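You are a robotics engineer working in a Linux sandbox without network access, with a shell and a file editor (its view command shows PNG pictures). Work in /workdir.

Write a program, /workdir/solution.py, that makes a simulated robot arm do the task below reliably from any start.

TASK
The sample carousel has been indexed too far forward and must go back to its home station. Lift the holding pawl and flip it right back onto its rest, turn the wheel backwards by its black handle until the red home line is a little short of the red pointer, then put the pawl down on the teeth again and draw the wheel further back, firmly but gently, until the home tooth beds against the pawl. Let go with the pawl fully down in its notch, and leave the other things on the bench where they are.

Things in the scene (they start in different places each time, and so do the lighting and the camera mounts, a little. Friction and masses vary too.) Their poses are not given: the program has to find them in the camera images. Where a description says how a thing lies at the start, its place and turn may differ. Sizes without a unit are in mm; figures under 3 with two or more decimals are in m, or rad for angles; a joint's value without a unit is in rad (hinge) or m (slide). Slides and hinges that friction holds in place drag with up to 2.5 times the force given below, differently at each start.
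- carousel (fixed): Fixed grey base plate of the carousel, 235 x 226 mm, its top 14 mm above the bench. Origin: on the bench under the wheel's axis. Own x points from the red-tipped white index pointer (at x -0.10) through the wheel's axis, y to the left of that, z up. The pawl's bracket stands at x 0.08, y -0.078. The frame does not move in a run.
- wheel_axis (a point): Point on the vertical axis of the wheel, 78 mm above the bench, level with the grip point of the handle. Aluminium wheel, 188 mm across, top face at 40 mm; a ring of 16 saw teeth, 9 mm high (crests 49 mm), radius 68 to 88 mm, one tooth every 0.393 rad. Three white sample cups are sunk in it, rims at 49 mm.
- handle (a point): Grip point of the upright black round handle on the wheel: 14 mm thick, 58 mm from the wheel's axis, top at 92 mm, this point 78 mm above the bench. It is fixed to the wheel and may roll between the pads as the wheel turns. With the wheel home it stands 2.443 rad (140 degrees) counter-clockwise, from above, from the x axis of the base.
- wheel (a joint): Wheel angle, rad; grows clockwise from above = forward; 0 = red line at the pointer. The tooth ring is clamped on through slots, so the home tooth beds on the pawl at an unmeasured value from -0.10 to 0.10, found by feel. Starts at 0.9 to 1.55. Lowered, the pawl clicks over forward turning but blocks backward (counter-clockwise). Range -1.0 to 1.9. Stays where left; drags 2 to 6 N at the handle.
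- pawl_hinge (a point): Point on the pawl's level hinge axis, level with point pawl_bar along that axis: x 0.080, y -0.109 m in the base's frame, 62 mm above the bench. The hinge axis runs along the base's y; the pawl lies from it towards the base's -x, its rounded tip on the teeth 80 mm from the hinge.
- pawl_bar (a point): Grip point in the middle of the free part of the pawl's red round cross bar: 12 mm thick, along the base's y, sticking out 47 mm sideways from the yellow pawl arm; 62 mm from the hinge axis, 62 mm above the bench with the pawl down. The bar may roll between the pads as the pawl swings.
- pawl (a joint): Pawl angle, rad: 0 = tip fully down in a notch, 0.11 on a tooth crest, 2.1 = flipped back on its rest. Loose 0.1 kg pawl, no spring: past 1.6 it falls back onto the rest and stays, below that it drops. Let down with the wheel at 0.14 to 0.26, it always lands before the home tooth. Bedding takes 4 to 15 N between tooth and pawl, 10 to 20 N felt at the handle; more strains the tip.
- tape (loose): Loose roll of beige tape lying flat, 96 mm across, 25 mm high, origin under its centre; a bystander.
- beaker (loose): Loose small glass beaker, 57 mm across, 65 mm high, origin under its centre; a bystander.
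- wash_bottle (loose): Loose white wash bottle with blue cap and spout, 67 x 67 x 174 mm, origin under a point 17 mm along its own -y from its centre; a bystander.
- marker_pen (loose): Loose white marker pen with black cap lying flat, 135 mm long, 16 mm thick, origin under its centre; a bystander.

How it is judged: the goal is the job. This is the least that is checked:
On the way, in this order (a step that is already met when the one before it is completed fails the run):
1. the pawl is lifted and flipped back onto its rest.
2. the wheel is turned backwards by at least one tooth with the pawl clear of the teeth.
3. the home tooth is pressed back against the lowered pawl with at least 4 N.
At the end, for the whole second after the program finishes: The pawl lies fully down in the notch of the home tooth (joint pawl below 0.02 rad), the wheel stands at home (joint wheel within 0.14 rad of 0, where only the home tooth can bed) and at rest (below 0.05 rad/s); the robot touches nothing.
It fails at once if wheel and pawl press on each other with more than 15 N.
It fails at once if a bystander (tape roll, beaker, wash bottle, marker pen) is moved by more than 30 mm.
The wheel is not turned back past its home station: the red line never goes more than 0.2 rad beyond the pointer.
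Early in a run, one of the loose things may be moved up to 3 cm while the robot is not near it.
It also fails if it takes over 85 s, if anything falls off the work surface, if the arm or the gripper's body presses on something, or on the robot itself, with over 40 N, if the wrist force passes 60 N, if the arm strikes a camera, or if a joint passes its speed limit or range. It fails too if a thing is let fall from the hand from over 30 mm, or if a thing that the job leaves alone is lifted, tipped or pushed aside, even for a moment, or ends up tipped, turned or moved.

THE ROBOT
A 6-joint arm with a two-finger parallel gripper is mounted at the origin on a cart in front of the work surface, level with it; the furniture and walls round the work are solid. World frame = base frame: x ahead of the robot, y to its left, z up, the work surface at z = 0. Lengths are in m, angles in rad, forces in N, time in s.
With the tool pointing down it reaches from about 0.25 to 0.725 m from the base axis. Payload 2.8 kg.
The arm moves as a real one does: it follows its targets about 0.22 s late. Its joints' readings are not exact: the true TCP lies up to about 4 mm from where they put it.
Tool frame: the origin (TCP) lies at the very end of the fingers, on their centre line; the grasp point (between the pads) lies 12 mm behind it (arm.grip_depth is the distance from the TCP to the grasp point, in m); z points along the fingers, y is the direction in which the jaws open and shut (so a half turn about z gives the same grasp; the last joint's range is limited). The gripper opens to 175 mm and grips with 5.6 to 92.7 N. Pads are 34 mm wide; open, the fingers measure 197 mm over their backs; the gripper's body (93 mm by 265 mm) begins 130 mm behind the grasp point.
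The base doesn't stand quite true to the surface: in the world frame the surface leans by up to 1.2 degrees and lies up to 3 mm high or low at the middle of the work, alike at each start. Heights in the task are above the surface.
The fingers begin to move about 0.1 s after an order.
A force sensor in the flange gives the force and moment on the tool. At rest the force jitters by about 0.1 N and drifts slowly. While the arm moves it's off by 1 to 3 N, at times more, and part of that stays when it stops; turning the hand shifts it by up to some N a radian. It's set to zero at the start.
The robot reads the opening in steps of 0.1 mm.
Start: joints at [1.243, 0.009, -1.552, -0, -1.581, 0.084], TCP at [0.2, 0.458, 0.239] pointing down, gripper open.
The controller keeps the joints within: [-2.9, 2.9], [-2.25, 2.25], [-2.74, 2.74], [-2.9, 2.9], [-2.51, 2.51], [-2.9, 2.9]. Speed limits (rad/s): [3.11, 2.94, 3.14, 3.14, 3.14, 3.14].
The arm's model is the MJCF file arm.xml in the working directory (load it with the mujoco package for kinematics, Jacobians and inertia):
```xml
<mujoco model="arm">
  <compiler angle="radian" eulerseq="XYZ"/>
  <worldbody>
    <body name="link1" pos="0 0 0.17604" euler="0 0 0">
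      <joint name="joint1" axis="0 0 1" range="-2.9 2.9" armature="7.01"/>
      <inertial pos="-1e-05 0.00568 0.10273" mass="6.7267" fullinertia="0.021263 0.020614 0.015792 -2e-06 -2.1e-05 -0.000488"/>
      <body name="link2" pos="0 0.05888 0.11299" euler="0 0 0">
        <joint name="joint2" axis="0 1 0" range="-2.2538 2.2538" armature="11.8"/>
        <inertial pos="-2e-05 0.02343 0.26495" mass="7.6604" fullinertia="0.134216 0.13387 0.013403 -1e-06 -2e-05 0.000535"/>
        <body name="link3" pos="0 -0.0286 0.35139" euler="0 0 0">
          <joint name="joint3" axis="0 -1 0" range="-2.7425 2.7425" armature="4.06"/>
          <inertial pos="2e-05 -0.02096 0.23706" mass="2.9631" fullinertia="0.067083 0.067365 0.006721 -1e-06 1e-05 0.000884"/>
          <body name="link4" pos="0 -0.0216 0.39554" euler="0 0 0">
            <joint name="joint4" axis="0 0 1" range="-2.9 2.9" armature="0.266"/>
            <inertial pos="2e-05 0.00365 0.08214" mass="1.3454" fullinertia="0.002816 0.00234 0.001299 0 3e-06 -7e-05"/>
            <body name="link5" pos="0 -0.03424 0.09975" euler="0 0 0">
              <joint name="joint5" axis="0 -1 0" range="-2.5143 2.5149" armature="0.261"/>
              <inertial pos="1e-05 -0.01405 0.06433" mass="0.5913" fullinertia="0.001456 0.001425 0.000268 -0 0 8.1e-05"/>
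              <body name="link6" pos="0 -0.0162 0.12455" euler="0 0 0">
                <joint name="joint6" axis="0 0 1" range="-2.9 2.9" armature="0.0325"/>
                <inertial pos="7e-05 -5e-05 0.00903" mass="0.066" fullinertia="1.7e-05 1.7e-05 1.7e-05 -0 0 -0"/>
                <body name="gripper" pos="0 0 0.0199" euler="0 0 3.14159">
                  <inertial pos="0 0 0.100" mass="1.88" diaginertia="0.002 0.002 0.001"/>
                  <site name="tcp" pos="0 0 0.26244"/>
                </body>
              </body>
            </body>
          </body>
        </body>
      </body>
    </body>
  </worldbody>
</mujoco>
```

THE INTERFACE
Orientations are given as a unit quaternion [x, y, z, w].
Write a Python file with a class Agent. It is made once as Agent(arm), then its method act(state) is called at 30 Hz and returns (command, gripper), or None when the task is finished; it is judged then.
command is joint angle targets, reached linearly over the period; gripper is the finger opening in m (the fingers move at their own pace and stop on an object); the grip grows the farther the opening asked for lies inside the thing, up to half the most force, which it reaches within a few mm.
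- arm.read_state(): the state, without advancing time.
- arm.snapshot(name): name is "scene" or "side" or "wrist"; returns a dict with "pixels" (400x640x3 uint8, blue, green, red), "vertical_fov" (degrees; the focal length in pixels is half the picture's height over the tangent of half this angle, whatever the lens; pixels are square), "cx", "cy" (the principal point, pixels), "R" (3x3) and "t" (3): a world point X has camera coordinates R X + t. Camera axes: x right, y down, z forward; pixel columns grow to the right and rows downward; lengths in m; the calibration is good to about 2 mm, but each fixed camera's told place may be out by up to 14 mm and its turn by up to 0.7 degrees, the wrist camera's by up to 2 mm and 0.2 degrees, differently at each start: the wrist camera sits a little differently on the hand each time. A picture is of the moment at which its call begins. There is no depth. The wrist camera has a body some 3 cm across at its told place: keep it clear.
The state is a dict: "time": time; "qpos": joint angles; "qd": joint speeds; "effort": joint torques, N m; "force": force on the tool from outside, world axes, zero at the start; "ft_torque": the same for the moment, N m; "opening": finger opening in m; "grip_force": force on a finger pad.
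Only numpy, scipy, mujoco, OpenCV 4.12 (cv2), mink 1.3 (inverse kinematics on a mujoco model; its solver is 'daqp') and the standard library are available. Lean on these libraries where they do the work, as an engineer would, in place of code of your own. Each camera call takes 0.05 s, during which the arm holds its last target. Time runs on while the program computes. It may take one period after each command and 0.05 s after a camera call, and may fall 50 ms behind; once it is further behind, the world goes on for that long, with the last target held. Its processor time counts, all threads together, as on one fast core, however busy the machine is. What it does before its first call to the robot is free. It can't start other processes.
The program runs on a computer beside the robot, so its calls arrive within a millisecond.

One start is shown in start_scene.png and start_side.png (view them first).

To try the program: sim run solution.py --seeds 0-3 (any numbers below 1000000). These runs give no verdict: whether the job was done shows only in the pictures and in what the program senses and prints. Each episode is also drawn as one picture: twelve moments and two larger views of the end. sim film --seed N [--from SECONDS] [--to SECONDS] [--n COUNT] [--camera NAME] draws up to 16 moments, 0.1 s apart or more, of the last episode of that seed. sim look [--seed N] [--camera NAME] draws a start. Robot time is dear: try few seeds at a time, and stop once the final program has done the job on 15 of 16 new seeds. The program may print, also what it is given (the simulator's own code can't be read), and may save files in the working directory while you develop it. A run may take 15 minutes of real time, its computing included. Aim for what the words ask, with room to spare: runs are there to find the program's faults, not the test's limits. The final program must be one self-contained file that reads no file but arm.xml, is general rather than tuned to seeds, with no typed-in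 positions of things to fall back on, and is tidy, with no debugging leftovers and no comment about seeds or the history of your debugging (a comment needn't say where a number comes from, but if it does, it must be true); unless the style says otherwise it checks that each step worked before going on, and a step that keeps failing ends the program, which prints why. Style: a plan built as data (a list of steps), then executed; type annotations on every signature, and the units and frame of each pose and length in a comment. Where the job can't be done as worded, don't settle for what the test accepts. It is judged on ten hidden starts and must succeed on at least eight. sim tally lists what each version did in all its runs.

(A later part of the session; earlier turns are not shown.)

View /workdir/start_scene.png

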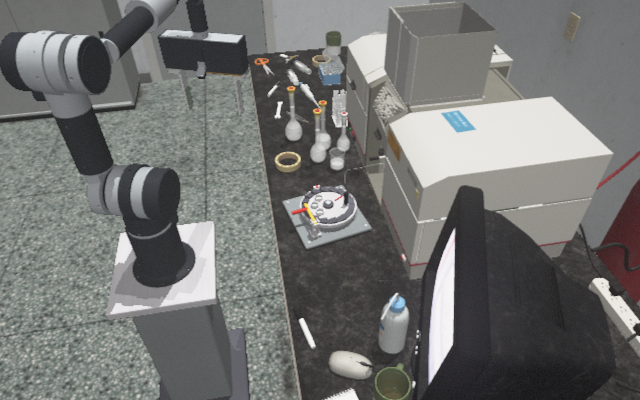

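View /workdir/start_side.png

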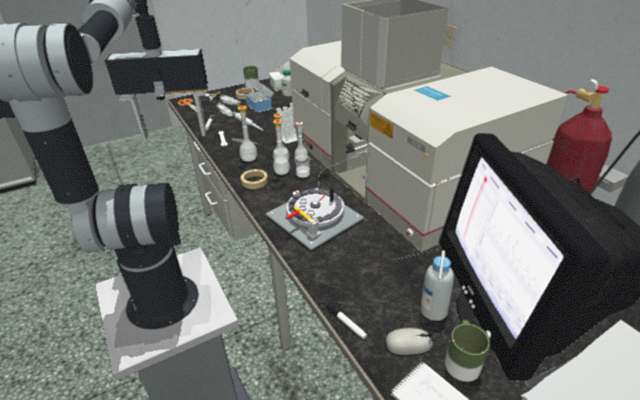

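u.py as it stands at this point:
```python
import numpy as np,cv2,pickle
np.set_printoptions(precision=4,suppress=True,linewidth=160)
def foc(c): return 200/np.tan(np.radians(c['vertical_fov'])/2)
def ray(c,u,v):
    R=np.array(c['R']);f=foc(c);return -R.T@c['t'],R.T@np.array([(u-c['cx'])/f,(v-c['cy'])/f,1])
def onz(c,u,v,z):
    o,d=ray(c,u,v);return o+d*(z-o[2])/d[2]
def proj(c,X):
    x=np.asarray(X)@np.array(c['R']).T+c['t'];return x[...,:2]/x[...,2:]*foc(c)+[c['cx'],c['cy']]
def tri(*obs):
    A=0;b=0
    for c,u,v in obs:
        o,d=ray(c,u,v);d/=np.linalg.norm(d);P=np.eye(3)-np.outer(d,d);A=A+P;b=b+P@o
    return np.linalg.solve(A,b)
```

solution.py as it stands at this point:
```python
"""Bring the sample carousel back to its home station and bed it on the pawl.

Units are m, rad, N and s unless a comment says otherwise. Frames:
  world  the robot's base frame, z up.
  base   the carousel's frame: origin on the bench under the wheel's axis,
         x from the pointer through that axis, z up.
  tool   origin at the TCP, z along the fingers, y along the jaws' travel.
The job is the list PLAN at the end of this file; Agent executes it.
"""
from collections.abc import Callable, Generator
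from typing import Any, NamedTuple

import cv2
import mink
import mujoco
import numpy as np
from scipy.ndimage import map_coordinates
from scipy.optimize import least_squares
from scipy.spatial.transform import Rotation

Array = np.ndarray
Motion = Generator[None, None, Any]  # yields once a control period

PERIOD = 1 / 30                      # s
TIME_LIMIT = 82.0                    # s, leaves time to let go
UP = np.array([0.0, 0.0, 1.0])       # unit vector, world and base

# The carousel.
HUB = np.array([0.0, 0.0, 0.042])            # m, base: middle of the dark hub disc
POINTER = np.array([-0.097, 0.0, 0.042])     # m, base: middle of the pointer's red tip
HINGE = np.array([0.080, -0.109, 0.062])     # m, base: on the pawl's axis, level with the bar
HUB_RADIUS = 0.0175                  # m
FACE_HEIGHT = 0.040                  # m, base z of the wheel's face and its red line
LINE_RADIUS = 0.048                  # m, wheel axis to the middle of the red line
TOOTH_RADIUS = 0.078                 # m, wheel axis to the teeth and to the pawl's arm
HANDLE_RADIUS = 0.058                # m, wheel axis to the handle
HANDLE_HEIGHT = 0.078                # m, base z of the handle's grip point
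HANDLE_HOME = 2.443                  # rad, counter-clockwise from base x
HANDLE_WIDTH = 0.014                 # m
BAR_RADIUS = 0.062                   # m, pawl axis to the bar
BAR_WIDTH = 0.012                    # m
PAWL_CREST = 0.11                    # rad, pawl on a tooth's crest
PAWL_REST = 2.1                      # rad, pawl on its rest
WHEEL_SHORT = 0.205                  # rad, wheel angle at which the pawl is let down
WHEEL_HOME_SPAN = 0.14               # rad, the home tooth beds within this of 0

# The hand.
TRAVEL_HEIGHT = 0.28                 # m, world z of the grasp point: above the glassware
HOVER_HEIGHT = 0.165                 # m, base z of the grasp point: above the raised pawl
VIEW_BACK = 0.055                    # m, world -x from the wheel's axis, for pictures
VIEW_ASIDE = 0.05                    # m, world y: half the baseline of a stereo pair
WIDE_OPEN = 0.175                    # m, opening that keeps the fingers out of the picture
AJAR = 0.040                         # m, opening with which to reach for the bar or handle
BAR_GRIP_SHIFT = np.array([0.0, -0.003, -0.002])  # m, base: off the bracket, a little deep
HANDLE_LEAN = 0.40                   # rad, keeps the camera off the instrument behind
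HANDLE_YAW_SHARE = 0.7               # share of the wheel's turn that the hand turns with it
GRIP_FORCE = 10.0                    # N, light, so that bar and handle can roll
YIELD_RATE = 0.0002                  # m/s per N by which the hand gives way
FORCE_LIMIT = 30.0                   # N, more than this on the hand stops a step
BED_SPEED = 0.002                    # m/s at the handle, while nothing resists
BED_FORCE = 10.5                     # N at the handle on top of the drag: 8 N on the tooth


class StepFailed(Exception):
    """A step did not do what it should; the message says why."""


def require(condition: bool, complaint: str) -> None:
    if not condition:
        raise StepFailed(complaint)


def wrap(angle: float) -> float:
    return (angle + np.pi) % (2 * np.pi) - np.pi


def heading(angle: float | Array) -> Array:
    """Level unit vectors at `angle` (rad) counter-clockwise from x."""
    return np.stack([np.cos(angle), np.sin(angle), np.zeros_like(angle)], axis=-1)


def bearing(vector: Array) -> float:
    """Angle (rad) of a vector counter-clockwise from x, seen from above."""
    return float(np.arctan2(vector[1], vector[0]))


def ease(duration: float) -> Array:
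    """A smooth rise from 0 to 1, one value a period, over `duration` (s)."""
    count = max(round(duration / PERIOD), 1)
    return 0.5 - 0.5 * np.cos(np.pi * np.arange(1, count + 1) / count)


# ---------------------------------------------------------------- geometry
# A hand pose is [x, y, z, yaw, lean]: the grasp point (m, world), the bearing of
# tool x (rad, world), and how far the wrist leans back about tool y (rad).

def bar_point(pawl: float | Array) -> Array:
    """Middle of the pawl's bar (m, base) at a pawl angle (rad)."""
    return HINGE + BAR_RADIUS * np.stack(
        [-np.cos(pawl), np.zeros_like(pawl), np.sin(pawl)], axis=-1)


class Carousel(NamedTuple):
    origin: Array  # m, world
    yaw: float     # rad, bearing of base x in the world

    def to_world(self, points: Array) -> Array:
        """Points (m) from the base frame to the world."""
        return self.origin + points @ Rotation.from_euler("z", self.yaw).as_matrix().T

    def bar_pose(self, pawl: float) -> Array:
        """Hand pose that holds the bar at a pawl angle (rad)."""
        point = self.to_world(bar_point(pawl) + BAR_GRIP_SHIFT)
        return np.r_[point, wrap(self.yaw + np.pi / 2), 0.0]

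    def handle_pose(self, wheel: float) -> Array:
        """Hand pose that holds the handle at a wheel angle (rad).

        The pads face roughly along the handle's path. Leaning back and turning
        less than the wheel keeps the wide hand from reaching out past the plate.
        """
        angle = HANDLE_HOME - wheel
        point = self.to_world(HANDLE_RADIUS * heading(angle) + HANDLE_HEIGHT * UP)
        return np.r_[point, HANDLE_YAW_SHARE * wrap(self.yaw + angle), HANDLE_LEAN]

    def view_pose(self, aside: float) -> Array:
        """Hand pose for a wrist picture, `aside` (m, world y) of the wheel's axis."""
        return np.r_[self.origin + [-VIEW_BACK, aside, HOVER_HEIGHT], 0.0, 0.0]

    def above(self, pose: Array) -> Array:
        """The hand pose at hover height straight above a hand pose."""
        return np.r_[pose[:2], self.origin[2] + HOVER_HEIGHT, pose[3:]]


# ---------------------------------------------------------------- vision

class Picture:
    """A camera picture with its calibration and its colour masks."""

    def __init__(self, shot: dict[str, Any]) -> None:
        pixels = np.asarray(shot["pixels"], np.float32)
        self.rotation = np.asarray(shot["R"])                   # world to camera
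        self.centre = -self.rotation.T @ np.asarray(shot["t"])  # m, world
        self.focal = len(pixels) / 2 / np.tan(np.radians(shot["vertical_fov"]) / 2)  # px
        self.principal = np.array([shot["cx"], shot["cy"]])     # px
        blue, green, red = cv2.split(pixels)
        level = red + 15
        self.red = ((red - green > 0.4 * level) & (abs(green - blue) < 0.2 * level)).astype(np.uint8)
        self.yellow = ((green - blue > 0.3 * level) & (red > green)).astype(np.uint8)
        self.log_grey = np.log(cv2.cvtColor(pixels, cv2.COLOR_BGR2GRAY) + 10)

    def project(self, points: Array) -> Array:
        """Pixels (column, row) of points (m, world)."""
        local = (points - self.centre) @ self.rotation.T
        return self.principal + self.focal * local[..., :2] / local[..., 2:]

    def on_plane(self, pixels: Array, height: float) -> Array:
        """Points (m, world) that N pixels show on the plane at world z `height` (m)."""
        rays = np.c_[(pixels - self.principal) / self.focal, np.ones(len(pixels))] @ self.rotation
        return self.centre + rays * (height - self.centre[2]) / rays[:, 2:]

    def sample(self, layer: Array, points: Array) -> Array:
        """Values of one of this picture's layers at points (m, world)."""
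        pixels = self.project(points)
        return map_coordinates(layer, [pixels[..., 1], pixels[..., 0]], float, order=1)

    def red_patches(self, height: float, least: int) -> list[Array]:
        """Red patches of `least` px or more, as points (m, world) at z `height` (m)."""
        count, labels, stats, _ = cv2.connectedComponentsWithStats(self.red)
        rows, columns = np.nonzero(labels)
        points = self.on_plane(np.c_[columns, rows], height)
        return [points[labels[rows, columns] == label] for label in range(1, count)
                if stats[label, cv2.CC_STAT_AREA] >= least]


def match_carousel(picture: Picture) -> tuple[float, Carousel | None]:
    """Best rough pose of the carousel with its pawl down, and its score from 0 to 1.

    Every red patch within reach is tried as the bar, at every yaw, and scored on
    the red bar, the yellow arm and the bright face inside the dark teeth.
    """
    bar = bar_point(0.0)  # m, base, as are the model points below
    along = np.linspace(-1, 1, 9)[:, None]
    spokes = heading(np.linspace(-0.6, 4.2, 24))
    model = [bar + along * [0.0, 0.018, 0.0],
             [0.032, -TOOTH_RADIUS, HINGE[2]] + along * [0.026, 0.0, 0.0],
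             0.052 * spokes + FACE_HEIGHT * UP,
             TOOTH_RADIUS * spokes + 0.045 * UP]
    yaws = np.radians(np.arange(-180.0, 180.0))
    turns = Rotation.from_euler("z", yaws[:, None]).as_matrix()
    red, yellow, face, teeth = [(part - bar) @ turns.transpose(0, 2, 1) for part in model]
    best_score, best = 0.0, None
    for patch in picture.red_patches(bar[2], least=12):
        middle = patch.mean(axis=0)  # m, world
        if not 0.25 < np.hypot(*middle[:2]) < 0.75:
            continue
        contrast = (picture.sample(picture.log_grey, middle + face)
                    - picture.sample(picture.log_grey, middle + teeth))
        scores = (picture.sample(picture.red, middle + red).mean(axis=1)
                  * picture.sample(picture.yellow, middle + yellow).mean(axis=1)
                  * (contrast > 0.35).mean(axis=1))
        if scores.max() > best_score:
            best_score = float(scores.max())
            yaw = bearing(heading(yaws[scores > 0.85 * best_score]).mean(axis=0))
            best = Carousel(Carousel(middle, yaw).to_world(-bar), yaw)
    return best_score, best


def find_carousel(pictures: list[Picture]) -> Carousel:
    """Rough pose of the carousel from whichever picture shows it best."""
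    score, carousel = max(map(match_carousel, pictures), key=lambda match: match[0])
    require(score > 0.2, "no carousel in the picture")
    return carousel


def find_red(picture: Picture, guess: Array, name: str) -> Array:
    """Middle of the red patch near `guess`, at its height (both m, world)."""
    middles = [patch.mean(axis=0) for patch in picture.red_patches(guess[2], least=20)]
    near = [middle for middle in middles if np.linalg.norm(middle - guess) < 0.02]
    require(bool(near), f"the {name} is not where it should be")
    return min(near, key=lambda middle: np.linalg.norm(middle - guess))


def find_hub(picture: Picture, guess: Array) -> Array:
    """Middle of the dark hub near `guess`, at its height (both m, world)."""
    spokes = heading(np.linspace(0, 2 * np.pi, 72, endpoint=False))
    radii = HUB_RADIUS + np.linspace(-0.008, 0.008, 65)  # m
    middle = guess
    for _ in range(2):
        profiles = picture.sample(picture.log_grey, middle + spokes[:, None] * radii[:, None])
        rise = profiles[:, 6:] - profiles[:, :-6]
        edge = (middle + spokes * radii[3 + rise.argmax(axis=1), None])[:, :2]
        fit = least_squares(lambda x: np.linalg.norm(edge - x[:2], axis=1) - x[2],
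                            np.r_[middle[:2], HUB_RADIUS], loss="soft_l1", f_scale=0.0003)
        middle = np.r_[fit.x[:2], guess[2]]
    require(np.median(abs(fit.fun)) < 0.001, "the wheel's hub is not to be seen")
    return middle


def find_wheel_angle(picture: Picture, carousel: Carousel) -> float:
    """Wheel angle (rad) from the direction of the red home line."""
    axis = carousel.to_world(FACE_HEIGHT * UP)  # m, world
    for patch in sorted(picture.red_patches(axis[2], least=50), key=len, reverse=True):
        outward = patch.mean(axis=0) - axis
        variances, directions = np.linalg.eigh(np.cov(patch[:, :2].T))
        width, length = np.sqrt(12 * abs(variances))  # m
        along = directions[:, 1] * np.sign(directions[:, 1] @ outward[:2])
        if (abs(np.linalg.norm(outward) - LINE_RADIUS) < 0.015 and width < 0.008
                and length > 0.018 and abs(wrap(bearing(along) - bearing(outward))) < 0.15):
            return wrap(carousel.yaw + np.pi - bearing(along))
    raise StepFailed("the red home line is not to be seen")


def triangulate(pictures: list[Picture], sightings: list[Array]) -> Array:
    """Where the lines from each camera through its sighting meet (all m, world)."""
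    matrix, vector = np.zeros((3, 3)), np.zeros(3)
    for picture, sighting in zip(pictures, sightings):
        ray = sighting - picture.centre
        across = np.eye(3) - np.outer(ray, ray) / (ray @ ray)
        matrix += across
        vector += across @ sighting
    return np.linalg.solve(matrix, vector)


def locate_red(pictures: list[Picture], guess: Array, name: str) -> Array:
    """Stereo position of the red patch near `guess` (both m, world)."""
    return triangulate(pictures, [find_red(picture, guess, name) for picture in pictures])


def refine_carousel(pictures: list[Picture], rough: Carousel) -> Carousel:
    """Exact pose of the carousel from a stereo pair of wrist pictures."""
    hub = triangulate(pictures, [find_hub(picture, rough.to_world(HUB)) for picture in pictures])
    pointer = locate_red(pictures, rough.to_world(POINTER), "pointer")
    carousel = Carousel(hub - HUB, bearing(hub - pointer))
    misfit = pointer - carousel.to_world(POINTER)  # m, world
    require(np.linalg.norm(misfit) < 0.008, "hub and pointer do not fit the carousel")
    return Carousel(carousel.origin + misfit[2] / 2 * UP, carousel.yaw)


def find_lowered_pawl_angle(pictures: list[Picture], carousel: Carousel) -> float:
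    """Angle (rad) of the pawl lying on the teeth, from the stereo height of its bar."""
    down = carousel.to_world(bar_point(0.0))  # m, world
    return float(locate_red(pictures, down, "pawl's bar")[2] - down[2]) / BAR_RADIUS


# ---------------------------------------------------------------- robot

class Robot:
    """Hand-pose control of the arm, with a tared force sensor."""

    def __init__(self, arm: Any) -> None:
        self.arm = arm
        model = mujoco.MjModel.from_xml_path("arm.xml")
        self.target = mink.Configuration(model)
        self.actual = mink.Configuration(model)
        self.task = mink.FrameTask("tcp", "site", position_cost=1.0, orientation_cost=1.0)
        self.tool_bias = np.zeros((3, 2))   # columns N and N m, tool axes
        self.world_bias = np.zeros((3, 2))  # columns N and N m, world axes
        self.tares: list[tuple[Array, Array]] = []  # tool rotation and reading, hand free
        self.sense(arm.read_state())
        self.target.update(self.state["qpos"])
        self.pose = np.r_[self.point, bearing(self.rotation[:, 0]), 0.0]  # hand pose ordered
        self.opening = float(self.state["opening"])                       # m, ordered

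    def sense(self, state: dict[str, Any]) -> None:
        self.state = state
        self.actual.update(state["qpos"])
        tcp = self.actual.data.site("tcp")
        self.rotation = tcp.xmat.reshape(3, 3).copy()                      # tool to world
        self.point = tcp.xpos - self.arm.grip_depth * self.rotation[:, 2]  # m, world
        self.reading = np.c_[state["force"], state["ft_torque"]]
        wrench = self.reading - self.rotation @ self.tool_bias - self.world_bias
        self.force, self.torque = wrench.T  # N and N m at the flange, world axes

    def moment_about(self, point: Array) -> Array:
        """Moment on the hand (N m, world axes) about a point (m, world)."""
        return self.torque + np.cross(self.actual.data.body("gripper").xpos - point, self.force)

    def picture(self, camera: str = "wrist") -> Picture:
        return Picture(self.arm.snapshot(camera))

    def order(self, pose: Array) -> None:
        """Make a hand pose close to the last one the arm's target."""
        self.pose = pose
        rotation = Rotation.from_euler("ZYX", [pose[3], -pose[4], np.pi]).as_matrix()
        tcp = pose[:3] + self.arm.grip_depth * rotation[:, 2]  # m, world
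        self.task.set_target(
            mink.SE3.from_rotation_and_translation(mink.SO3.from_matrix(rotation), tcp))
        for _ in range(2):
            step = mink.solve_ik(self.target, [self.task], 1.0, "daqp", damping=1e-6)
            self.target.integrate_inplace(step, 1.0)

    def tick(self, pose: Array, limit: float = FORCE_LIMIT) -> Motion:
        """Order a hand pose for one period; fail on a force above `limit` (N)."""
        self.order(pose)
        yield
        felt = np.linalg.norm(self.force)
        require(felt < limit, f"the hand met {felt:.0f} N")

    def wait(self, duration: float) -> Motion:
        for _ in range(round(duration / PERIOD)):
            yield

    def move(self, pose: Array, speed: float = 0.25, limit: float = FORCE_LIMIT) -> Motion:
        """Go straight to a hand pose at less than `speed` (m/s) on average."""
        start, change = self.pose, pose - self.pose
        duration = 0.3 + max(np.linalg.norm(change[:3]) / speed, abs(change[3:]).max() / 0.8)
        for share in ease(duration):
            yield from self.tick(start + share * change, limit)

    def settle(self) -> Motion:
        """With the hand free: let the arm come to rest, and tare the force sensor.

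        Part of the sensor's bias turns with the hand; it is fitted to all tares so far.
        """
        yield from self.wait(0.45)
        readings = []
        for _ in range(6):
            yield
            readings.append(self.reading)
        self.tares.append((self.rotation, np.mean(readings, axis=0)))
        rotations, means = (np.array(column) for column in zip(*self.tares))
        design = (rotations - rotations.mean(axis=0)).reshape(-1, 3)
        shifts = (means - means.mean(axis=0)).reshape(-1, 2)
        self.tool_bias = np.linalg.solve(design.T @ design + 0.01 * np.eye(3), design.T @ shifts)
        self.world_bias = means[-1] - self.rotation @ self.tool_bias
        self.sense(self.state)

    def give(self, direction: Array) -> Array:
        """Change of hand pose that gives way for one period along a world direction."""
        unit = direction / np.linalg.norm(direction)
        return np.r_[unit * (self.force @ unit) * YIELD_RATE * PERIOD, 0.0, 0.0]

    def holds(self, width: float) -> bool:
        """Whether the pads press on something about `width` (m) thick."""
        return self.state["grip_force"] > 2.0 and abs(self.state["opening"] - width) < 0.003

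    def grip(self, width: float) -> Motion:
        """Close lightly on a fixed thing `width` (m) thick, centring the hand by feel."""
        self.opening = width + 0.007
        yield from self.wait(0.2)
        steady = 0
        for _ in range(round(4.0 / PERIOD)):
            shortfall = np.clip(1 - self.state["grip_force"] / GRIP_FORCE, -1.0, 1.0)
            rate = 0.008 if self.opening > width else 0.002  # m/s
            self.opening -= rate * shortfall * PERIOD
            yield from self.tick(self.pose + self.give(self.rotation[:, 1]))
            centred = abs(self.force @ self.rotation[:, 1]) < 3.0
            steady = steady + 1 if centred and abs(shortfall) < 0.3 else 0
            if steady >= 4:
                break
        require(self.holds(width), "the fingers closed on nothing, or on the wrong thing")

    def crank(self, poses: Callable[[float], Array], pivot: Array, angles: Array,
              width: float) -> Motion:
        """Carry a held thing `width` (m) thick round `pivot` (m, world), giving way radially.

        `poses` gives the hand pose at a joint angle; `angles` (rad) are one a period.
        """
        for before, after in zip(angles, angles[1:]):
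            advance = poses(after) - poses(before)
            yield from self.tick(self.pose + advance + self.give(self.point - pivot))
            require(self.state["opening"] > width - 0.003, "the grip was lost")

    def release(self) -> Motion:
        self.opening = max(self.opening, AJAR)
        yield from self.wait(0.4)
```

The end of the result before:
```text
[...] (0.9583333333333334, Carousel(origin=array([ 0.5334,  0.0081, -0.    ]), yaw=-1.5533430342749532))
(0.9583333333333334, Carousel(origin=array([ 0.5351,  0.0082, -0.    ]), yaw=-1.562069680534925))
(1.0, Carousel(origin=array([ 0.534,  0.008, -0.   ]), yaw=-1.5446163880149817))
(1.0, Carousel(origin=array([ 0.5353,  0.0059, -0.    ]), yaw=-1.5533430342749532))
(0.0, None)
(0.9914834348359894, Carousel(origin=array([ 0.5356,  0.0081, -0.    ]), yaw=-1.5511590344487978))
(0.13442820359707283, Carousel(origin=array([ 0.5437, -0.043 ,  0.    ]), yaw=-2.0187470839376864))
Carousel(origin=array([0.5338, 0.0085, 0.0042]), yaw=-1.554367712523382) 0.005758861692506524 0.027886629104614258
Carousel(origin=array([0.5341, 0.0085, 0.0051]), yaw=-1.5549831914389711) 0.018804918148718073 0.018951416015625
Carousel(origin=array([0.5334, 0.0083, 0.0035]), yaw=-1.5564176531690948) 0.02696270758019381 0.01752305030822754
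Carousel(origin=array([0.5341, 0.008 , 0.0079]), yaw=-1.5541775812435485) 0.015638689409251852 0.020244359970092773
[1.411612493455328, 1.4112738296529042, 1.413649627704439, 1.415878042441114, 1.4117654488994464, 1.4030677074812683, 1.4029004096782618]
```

```bash
cd /workdir; python - <<'E'
s=open('solution.py').read()
a=s.index('VIEW_BACK =');b=s.index('AJAR =')
s=s[:a]+'''VIEWS_BACK = (0.03, 0.125)           # m, world -x from the wheel's axis: the stereo pair
VIEW_OPENING = 0.090                 # m, opening between which the camera sees the bar
'''+s[b:]
a=s.index('    def view_pose');b=s.index('    def above')
s=s[:a]+'''    def view_pose(self, back: float, height: float = HOVER_HEIGHT) -> Array:
        """Hand pose for a picture: `back` (m, world -x) from the axis, at base z `height` (m)."""
        bar = self.to_world(bar_point(0.0))  # m, world
        return np.array([self.origin[0] - back, bar[1], self.origin[2] + height, 0.0, 0.0])

'''+s[b:]
s+='''

# ---------------------------------------------------------------- job

class Job:
    """What is known about the carousel, and the actions and checks of the plan."""

    def __init__(self, robot: Robot) -> None:
        self.robot = robot
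        self.carousel: Carousel | None = None
        self.located = False
        self.wheel = np.nan  # rad, as last seen
        self.pawl = np.nan   # rad, as last seen lying on the teeth
        self.bedded = False

    def view(self, back: float = VIEWS_BACK[0], height: float = HOVER_HEIGHT) -> Motion:
        """Take a wrist picture from Carousel.view_pose(back, height)."""
        yield from self.robot.move(self.carousel.view_pose(back, height))
        yield from self.robot.settle()
        return self.robot.picture()

    def survey(self) -> Motion:
        """Measure the carousel's pose, the wheel and the lowered pawl in stereo."""
        self.robot.opening = VIEW_OPENING
        pictures = []
        for back in VIEWS_BACK:
            pictures.append((yield from self.view(back)))
        self.carousel = refine_carousel(pictures, self.carousel)
        self.wheel = find_wheel_angle(pictures[0], self.carousel)
        self.pawl = find_lowered_pawl_angle(pictures, self.carousel)

    def take_hold(self, pose: Array, width: float) -> Motion:
        """Come down to a hand pose and grip the thing there, `width` (m) thick."""
        self.robot.opening = AJAR
        yield from self.robot.move(self.carousel.above(pose))
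        yield from self.robot.move(pose, speed=0.12, limit=12.0)
        yield from self.robot.settle()
        yield from self.robot.grip(width)

    def withdraw(self) -> Motion:
        """Let go and rise clear of the carousel, unless the hand is up already."""
        if self.located and self.robot.pose[2] < self.carousel.origin[2] + HOVER_HEIGHT - 0.01:
            yield from self.robot.release()
            yield from self.robot.move(self.carousel.above(self.robot.pose), limit=np.inf)

    def swing_pawl(self, start: float, end: float) -> Motion:
        """Carry the pawl by its bar from one angle to another (rad)."""
        yield from self.take_hold(self.carousel.bar_pose(start), BAR_WIDTH)
        pivot = self.carousel.to_world(HINGE + BAR_GRIP_SHIFT)  # m, world
        angles = start + (end - start) * ease(4.5)
        yield from self.robot.crank(self.carousel.bar_pose, pivot, angles, BAR_WIDTH)
        yield from self.robot.wait(0.3)

    def see_bar_at(self, pawl: float) -> Motion:
        """Check from above that the pawl's bar is where it is at this angle (rad)."""
        yield from self.robot.move(self.carousel.above(self.carousel.bar_pose(pawl)))
        yield from self.robot.wait(0.2)
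        expected = self.carousel.to_world(bar_point(pawl))  # m, world
        seen = find_red(self.robot.picture(), expected, "pawl's bar")
        offset = (seen - expected) @ heading(self.carousel.yaw)  # m, base x
        require(abs(offset) < 0.006, f"the pawl's bar is {1000 * offset:.0f} mm out of place")

    # Actions

    def locate(self) -> Motion:
        self.carousel = find_carousel([self.robot.picture(name) for name in ("scene", "side")])
        pose = self.robot.pose
        yield from self.robot.move(np.r_[pose[:2], TRAVEL_HEIGHT, pose[3:]])
        self.carousel = find_carousel([(yield from self.view(height=TRAVEL_HEIGHT))])
        yield from self.survey()
        self.located = True

    def raise_pawl(self) -> Motion:
        yield from self.swing_pawl(np.clip(self.pawl, 0.0, PAWL_CREST), PAWL_REST - 0.04)

    def turn_wheel(self) -> Motion:
        robot, carousel = self.robot, self.carousel
        yield from self.take_hold(carousel.handle_pose(self.wheel), HANDLE_WIDTH)
        axis = carousel.to_world(HANDLE_HEIGHT * UP)  # m, world
        for margin in (0.08, 0.0, 0.0):  # rad: stop early, look, and trim
            turn = WHEEL_SHORT + margin - self.wheel  # rad
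            angles = self.wheel + turn * ease(0.6 + abs(turn) / 0.35)
            yield from robot.crank(carousel.handle_pose, axis, angles, HANDLE_WIDTH)
            yield from robot.wait(0.4)
            self.wheel = find_wheel_angle(robot.picture(), carousel)
            if abs(self.wheel - WHEEL_SHORT) < 0.02:
                break

    def lower_pawl(self) -> Motion:
        yield from self.swing_pawl(PAWL_REST, PAWL_CREST)

    def bed_tooth(self) -> Motion:
        """Draw the wheel back ever more slowly as the load rises above its own drag."""
        robot, carousel = self.robot, self.carousel
        yield from self.take_hold(carousel.handle_pose(self.wheel), HANDLE_WIDTH)
        axis = carousel.to_world(HANDLE_HEIGHT * UP)  # m, world
        start = angle = find_wheel_angle(robot.picture(), carousel)  # rad
        loads: list[float] = []  # N at the handle, against backward turning

        def draw(speed: float) -> Motion:
            """Move the handle back at `speed` (m/s) for a period; return the load (N)."""
            nonlocal angle
            angles = np.array([angle, angle - speed * PERIOD / HANDLE_RADIUS])
            yield from robot.crank(carousel.handle_pose, axis, angles, HANDLE_WIDTH)
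            angle = angles[1]
            loads.append(-robot.moment_about(axis)[2] / HANDLE_RADIUS)
            return np.mean(loads[-3:])

        held = 0.0
        while held < 0.8:
            load = yield from draw(0.0012 * np.clip(1 - np.mean(loads[-3:] or [0]) / 13, -1, 1))
            held += PERIOD * (load > 12)
            require(angle > -0.17, "no tooth met the pawl")
        self.bedded = True

    # Checks

    def check_located(self) -> Motion:
        yield
        require(self.located, "the carousel's pose is not known")
        require(abs(self.pawl) < 2 * PAWL_CREST, "the pawl does not lie on the teeth")

    def check_pawl_raised(self) -> Motion:
        yield from self.see_bar_at(PAWL_REST)

    def check_wheel_short(self) -> Motion:
        self.robot.opening = VIEW_OPENING
        self.wheel = find_wheel_angle((yield from self.view(VIEWS_BACK[1])), self.carousel)
        require(abs(self.wheel - WHEEL_SHORT) < 0.04, f"the wheel is at {self.wheel:.2f} rad")

    def check_pawl_lowered(self) -> Motion:
        yield from self.see_bar_at(PAWL_CREST / 2)

    def check_home(self) -> Motion:
        yield from self.survey()
        require(self.bedded, "the tooth was not felt to bed")
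        require(abs(self.wheel) < WHEEL_HOME_SPAN, f"the wheel is at {self.wheel:.2f} rad")
        require(self.pawl < PAWL_CREST / 2, f"the pawl is at {self.pawl:.2f} rad")


class Step(NamedTuple):
    name: str
    action: Callable[[Job], Motion]
    check: Callable[[Job], Motion]
    tries: int


PLAN = [
    Step("find the carousel", Job.locate, Job.check_located, tries=3),
    Step("flip the pawl onto its rest", Job.raise_pawl, Job.check_pawl_raised, tries=3),
    Step("turn the wheel to just short of home", Job.turn_wheel, Job.check_wheel_short, tries=3),
    Step("put the pawl down on the teeth", Job.lower_pawl, Job.check_pawl_lowered, tries=3),
    Step("bed the home tooth on the pawl", Job.bed_tooth, Job.check_home, tries=2),
]


class Agent:
    def __init__(self, arm: Any) -> None:
        self.robot = Robot(arm)
        self.job = Job(self.robot)
        self.routine = self.execute(PLAN)

    def attempt(self, step: Step) -> Motion:
        """Act, let go and check; return whether the step's result is there."""
        try:
            yield from step.action(self.job)
        except StepFailed as failure:
            print(f"{step.name}: broke off, {failure}")
        yield from self.job.withdraw()
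        try:
            yield from step.check(self.job)
        except StepFailed as failure:
            print(f"{step.name}: check failed, {failure}")
            return False
        return True

    def execute(self, plan: list[Step]) -> Motion:
        for step in plan:
            for _ in range(step.tries):
                if (yield from self.attempt(step)):
                    break
            else:
                print(f"Giving up: could not {step.name} in {step.tries} tries.")
                return
            print(f"{step.name}: done at {self.robot.state['time']:.0f} s, "
                  f"wheel at {self.job.wheel:.3f} rad")

    def act(self, state: dict[str, Any]) -> tuple[Array, float] | None:
        """Joint targets (rad) and finger opening (m), or None when finished."""
        self.robot.sense(state)
        try:
            next(self.routine)
        except StopIteration:
            return None
        return self.robot.target.q.copy(), float(self.robot.opening)
'''
open('solution.py','w').write(s)
E
cat > dbg_tail.py <<'E'


import pickle as _p, os as _os
_A=Agent
class Agent(_A):
    def __init__(s,arm):
        s.L=[];s.V=[]
        class W:
            grip_depth=arm.grip_depth
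            read_state=staticmethod(arm.read_state)
            @staticmethod
            def snapshot(n):
                c=arm.snapshot(n);s.V.append((s.robot.state['time'],n,c));return c
        super().__init__(W)
    def save(s):
        i=0
        while _os.path.exists(f'd/r{i}.pkl'): i+=1
        _p.dump((s.L,s.V),open(f'd/r{i}.pkl','wb'));print('log',i,s.job.carousel,s.job.pawl)
    def act(s,st):
        try: r=super().act(st)
        except Exception: s.save();raise
        g=s.routine;n=[]
        while g is not None and getattr(g,'gi_frame',None): n.append(g.gi_code.co_name);g=g.gi_yieldfrom
        R=s.robot;c=s.job.carousel
        s.L.append(dict(st=st,n=n[2:],pose=R.pose.copy(),pt=R.point.copy(),R=R.rotation,F=R.force.copy(),T=R.torque.copy(),o=R.opening,c=tuple(c) if c else None,load=-R.moment_about(c.origin)[2]/.058 if c else 0,w=s.job.wheel,p=s.job.pawl))
        if r is None: s.save()
        return r
E
cat > show.py <<'E'
from u import *
import sys
np.set_printoptions(precision=1,suppress=True,floatmode='fixed',sign=' ')
L,V=pickle.load(open(f'd/r{sys.argv[1]}.pkl','rb'));k=int(sys.argv[2]);keys=sys.argv[3:]
for l in [l for l in L if any(x in l['n'] for x in keys)][::k]:
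    s=l['st'];print(f"{s['time']:.2f} {l['n'][0][:9]}/{l['n'][-2 if len(l['n'])>1 and l['n'][-1]=='tick' else -1][:6]}",l['pt']*1e3,'e',(l['pose'][:3]-l['pt'])*1e3,'Ft',l['R'].T@l['F'],f"ld {l['load']:.1f} o {l['o']*1e3:.1f} {s['opening']*1e3:.1f} g {s['grip_force']:.1f} w {l['w']:.3f}")
ims=[cv2.putText(v[2]['pixels'].copy(),f'{v[0]:.1f}',(5,390),0,.8,(0,255,255)) for v in V[2:]]
while len(ims)%3: ims.append(ims[0]*0)
cv2.imwrite('m.png',np.vstack([np.hstack(ims[i:i+3]) for i in range(0,len(ims),3)]))
E
cat solution.py dbg_tail.py > dbg.py; sim run dbg.py --seeds 0; python show.py 0 7 grip crank release
```

View /workdir/m.png

```text
seed 0: ran (32.63 s)
  peaks (forces smoothed over 0.04 s; joint_speed as a share of its limit): {'wrist_N': 33.02, 'joint_speed': 0.26}
  printed:
    find the carousel: done at 7 s, wheel at 1.407 rad
    flip the pawl onto its rest: broke off, the hand met 30 N
    flip the pawl onto its rest: check failed, the pawl's bar is not where it should be
    flip the pawl onto its rest: broke off, the hand met 30 N
    flip the pawl onto its rest: check failed, the pawl's bar is not where it should be
    flip the pawl onto its rest: broke off, the hand met 31 N
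    flip the pawl onto its rest: check failed, the pawl's bar is not where it should be
    Giving up: could not flip the pawl onto its rest in 3 tries.
    log 0 Carousel(origin=array([0.53388503, 0.00863009, 0.00368678]), yaw=-1.557345143815413) 0.09733358528530865
seed 0 drawn, picture: /workdir/pics/film_3_0.png
1 run
8.78 raise_paw/wait [422.2 -11.1  69.9] e [-0.1 -0.0 -0.2] Ft [ 0.3 -0.3  0.1] ld 0.5 o 19.0 40.0 g 0.0 w 1.407
9.02 raise_paw/grip [422.2 -11.3  69.8] e [-0.1  0.1 -0.1] Ft [ 0.0 -0.2 -0.2] ld 0.4 o 18.5 22.1 g 0.0 w 1.407
9.25 raise_paw/grip [422.2 -11.3  69.7] e [-0.0  0.1 -0.0] Ft [-0.2 -0.1 -0.3] ld 0.2 o 16.6 17.9 g 0.0 w 1.407
9.48 raise_paw/grip [422.2 -11.3  69.7] e [-0.0  0.1 -0.0] Ft [ 0.1 -0.0 -0.1] ld -0.1 o 14.7 16.1 g 0.0 w 1.407
9.72 raise_paw/grip [422.1 -11.3  69.7] e [-0.0  0.1 -0.0] Ft [-0.2  0.0 -0.1] ld 0.2 o 12.9 14.2 g 0.0 w 1.407
9.95 raise_paw/grip [422.2 -11.8  69.7] e [-0.0  0.5 -0.0] Ft [ 0.3  2.7  0.2] ld -5.2 o 11.6 12.4 g 1.4 w 1.407
10.18 raise_paw/grip [422.2 -12.0  69.7] e [-0.0  0.6 -0.0] Ft [ 0.3  2.2  0.8] ld -4.1 o 11.5 11.8 g 12.2 w 1.407
10.42 raise_paw/crank [422.2 -12.0  69.7] e [-0.0  0.4  1.0] Ft [-0.1  2.3  0.2] ld -3.9 o 11.5 11.8 g 12.3 w 1.407
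10.65 raise_paw/crank [422.1 -12.0  69.7] e [ 0.0  0.1  3.6] Ft [ 0.3 -0.4 -0.3] ld 0.8 o 11.5 11.8 g 12.2 w 1.407
10.88 raise_paw/crank [422.1 -12.1  71.5] e [ 0.1 -0.6  5.9] Ft [ 3.5 -0.2  2.9] ld -1.0 o 11.5 11.8 g 12.2 w 1.407
11.12 raise_paw/crank [422.0 -12.6  76.8] e [ 0.2 -1.5  5.9] Ft [ 2.0 -0.8  3.8] ld 1.0 o 11.5 11.8 g 12.2 w 1.407
11.35 raise_paw/crank [421.9 -13.6  82.5] e [ 0.3 -2.9  6.6] Ft [ 1.1 -4.9  2.6] ld 8.8 o 11.5 11.8 g 12.1 w 1.407
11.58 raise_paw/crank [421.9 -15.3  88.9] e [ 0.4 -4.7  7.3] Ft [ 0.9 -8.2  1.0] ld 15.2 o 11.5 11.8 g 12.1 w 1.407
11.82 raise_paw/crank [421.8 -17.9  96.0] e [ 0.5 -6.8  7.5] Ft [ -0.0 -11.0  -1.4] ld 20.8 o 11.5 11.8 g 12.2 w 1.407
12.05 raise_paw/crank [421.8 -21.6 103.4] e [ 0.6 -9.0  7.1] Ft [ -1.7 -15.2  -4.9] ld 29.7 o 11.5 11.8 g 12.2 w 1.407
12.28 raise_paw/crank [421.8 -26.5 110.9] e [  0.7 -11.2   6.1] Ft [ -3.4 -19.5 -11.3] ld 38.7 o 11.5 11.8 g 12.4 w 1.407
12.52 withdraw/wait [421.8 -32.7 118.1] e [  0.7 -11.8   3.8] Ft [ -4.9 -23.4 -18.9] ld 47.8 o 40.0 11.8 g 12.6 w 1.407
12.75 withdraw/wait [421.9 -42.2 121.8] e [ 0.6 -2.3  0.2] Ft [-0.6 -0.0 -0.2] ld 0.6 o 40.0 33.6 g 0.0 w 1.407
16.73 raise_paw/wait [422.2 -11.3  69.8] e [-0.1  0.1 -0.1] Ft [-0.0 -0.3 -0.1] ld 0.3 o 19.0 40.0 g 0.0 w 1.407
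16.97 raise_paw/grip [422.2 -11.3  69.8] e [-0.0  0.1 -0.0] Ft [-0.2  0.2  0.4] ld -0.4 o 17.9 19.7 g 0.0 w 1.407
17.20 raise_paw/grip [422.2 -11.3  69.7] e [-0.0  0.1 -0.0] Ft [ 0.2  0.3 -0.0] ld -0.7 o 16.1 17.4 g 0.0 w 1.407
17.43 raise_paw/grip [422.2 -11.3  69.7] e [-0.0  0.1 -0.0] Ft [ 0.1  0.1  0.3] ld -0.5 o 14.2 15.6 g 0.0 w 1.407
17.67 raise_paw/grip [422.2 -11.3  69.7] e [-0.0  0.1 -0.0] Ft [-0.1  0.3 -0.1] ld -0.7 o 12.3 13.6 g 0.0 w 1.407
17.90 raise_paw/grip [422.2 -11.8  69.7] e [-0.1  0.2 -0.0] Ft [  0.5  10.4   1.3] ld -20.0 o 11.7 12.1 g 5.4 w 1.407
18.13 raise_paw/grip [422.2 -11.8  69.7] e [-0.1 -0.2 -0.0] Ft [  0.6  10.9   0.7] ld -20.5 o 11.6 11.8 g 9.7 w 1.407
18.37 raise_paw/grip [422.2 -11.8  69.7] e [-0.0 -0.7  0.0] Ft [  0.5  11.1   0.7] ld -20.9 o 11.6 11.8 g 10.7 w 1.407
18.60 raise_paw/grip [422.2 -11.9  69.7] e [-0.0 -1.2  0.0] Ft [ 0.2  9.6 -0.1] ld -17.2 o 11.6 11.8 g 9.8 w 1.407
18.83 raise_paw/grip [422.2 -12.0  69.7] e [-0.0 -1.4  0.0] Ft [-0.6  3.1 -0.7] ld -4.3 o 11.6 11.8 g 9.8 w 1.407
19.07 raise_paw/crank [422.2 -12.0  69.6] e [ 0.0 -1.3  0.5] Ft [ 0.4 -2.1 -3.8] ld 4.3 o 11.6 11.8 g 9.9 w 1.407
19.30 raise_paw/crank [422.1 -12.1  69.6] e [ 0.0 -1.3  2.5] Ft [ 1.0 -5.4 -5.5] ld 9.8 o 11.6 11.8 g 9.9 w 1.407
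19.53 raise_paw/crank [422.1 -12.1  69.7] e [ 0.1 -1.5  5.9] Ft [ 1.2 -5.5 -2.0] ld 10.1 o 11.6 11.8 g 9.9 w 1.407
19.77 raise_paw/crank [422.0 -12.2  71.8] e [ 0.2 -2.3  8.6] Ft [ 3.2 -5.6  2.0] ld 9.7 o 11.6 11.8 g 9.9 w 1.407
20.00 raise_paw/crank [422.0 -12.7  76.5] e [ 0.3 -3.6  9.9] Ft [ 2.6 -7.7  1.6] ld 13.9 o 11.6 11.8 g 9.9 w 1.407
20.23 raise_paw/crank [421.9 -13.7  82.5] e [ 0.4 -5.3 10.8] Ft [ 1.3 -9.9  0.8] ld 18.2 o 11.6 11.8 g 9.9 w 1.407
20.47 raise_paw/crank [421.8 -15.5  89.3] e [ 0.5 -7.4 11.2] Ft [  0.7 -13.6  -2.0] ld 25.4 o 11.6 11.8 g 10.0 w 1.407
20.70 raise_paw/crank [421.8 -18.3  96.7] e [ 0.6 -9.8 11.1] Ft [ -0.5 -18.5  -5.4] ld 35.1 o 11.6 11.8 g 10.3 w 1.407
20.93 raise_paw/crank [421.8 -22.3 104.4] e [  0.7 -12.3  10.4] Ft [ -3.2 -22.8 -10.6] ld 44.7 o 11.6 11.8 g 11.5 w 1.407
21.17 withdraw/wait [421.8 -27.4 111.7] e [  0.7 -10.2   5.8] Ft [ -5.2 -27.6 -19.6] ld 55.3 o 40.0 12.0 g 13.8 w 1.407
21.40 withdraw/wait [421.6 -36.2 114.1] e [ 0.9 -1.4  3.4] Ft [ 0.3 -0.6  0.2] ld 0.8 o 40.0 39.2 g 0.0 w 1.407
25.42 raise_paw/wait [422.2 -11.3  69.8] e [-0.1  0.1 -0.1] Ft [ 0.2 -0.2 -0.1] ld 0.7 o 19.0 31.4 g 0.0 w 1.407
25.65 raise_paw/grip [422.2 -11.3  69.7] e [-0.0  0.1 -0.0] Ft [ 0.2 -0.1 -0.2] ld -0.1 o 17.1 18.5 g 0.0 w 1.407
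25.88 raise_paw/grip [422.2 -11.3  69.7] e [-0.0  0.1 -0.0] Ft [ 0.1 -0.2 -0.1] ld 0.4 o 15.3 16.5 g 0.0 w 1.407
26.12 raise_paw/grip [422.2 -11.3  69.7] e [-0.0  0.2 -0.0] Ft [-0.1 -0.1 -0.2] ld 0.4 o 13.4 14.7 g 0.0 w 1.407
26.35 raise_paw/grip [422.2 -11.3  69.7] e [-0.1  0.1 -0.0] Ft [  0.9  10.1   0.9] ld -19.5 o 11.9 12.9 g 5.0 w 1.407
26.58 raise_paw/grip [422.2 -11.8  69.7] e [-0.0 -0.0 -0.0] Ft [  0.7  11.7   1.3] ld -22.6 o 11.7 12.0 g 5.8 w 1.407
26.82 raise_paw/grip [422.2 -11.8  69.7] e [-0.0 -0.6 -0.0] Ft [  1.2  12.3   1.3] ld -23.3 o 11.6 11.8 g 9.0 w 1.407
27.05 raise_paw/grip [422.2 -11.8  69.7] e [-0.0 -1.1 -0.0] Ft [  0.5  12.3   1.2] ld -22.7 o 11.6 11.8 g 10.8 w 1.407
27.28 raise_paw/grip [422.2 -11.9  69.7] e [ 0.0 -1.4  0.0] Ft [ 0.0  5.0  0.3] ld -8.2 o 11.6 11.8 g 9.7 w 1.407
27.52 raise_paw/crank [422.1 -12.0  69.6] e [ 0.0 -1.4  0.2] Ft [ 0.7 -0.7 -4.1] ld 2.2 o 11.6 11.8 g 9.8 w 1.407
27.75 raise_paw/crank [422.1 -12.1  69.6] e [ 0.0 -1.4  1.8] Ft [ 0.9 -4.0 -6.2] ld 7.4 o 11.6 11.8 g 9.8 w 1.407
27.98 raise_paw/crank [422.1 -12.1  69.6] e [ 0.1 -1.6  4.8] Ft [ 0.2 -4.1 -5.7] ld 7.7 o 11.6 11.8 g 9.8 w 1.407
28.22 raise_paw/crank [422.0 -12.2  71.4] e [ 0.2 -2.2  7.4] Ft [ 2.2 -6.0  2.1] ld 11.0 o 11.6 11.8 g 9.8 w 1.407
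28.45 raise_paw/crank [422.0 -12.6  75.8] e [ 0.3 -3.2  8.8] Ft [ 2.1 -7.3  1.6] ld 13.3 o 11.6 11.8 g 9.8 w 1.407
28.68 raise_paw/crank [421.9 -13.5  81.4] e [ 0.3 -4.7  9.8] Ft [ 2.0 -9.9  0.3] ld 18.3 o 11.6 11.8 g 9.9 w 1.407
28.92 raise_paw/crank [421.8 -15.1  88.1] e [ 0.4 -6.7 10.4] Ft [  0.8 -12.2  -1.5] ld 23.1 o 11.6 11.8 g 9.9 w 1.407
29.15 raise_paw/crank [421.8 -17.7  95.4] e [ 0.6 -9.0 10.5] Ft [  0.0 -15.6  -4.8] ld 29.8 o 11.6 11.8 g 10.1 w 1.407
29.38 raise_paw/crank [421.8 -21.5 103.0] e [  0.7 -11.3   9.9] Ft [ -2.1 -20.3  -9.4] ld 39.8 o 11.6 11.8 g 10.6 w 1.407
29.62 withdraw/wait [421.8 -26.4 110.5] e [  0.7 -12.5   8.0] Ft [ -4.8 -25.9 -15.5] ld 52.2 o 40.0 11.8 g 12.4 w 1.407
29.85 withdraw/wait [421.9 -35.9 114.8] e [ 0.6 -3.0  3.7] Ft [ 0.7 -0.5  0.7] ld 0.6 o 40.0 33.8 g 0.0 w 1.407
```

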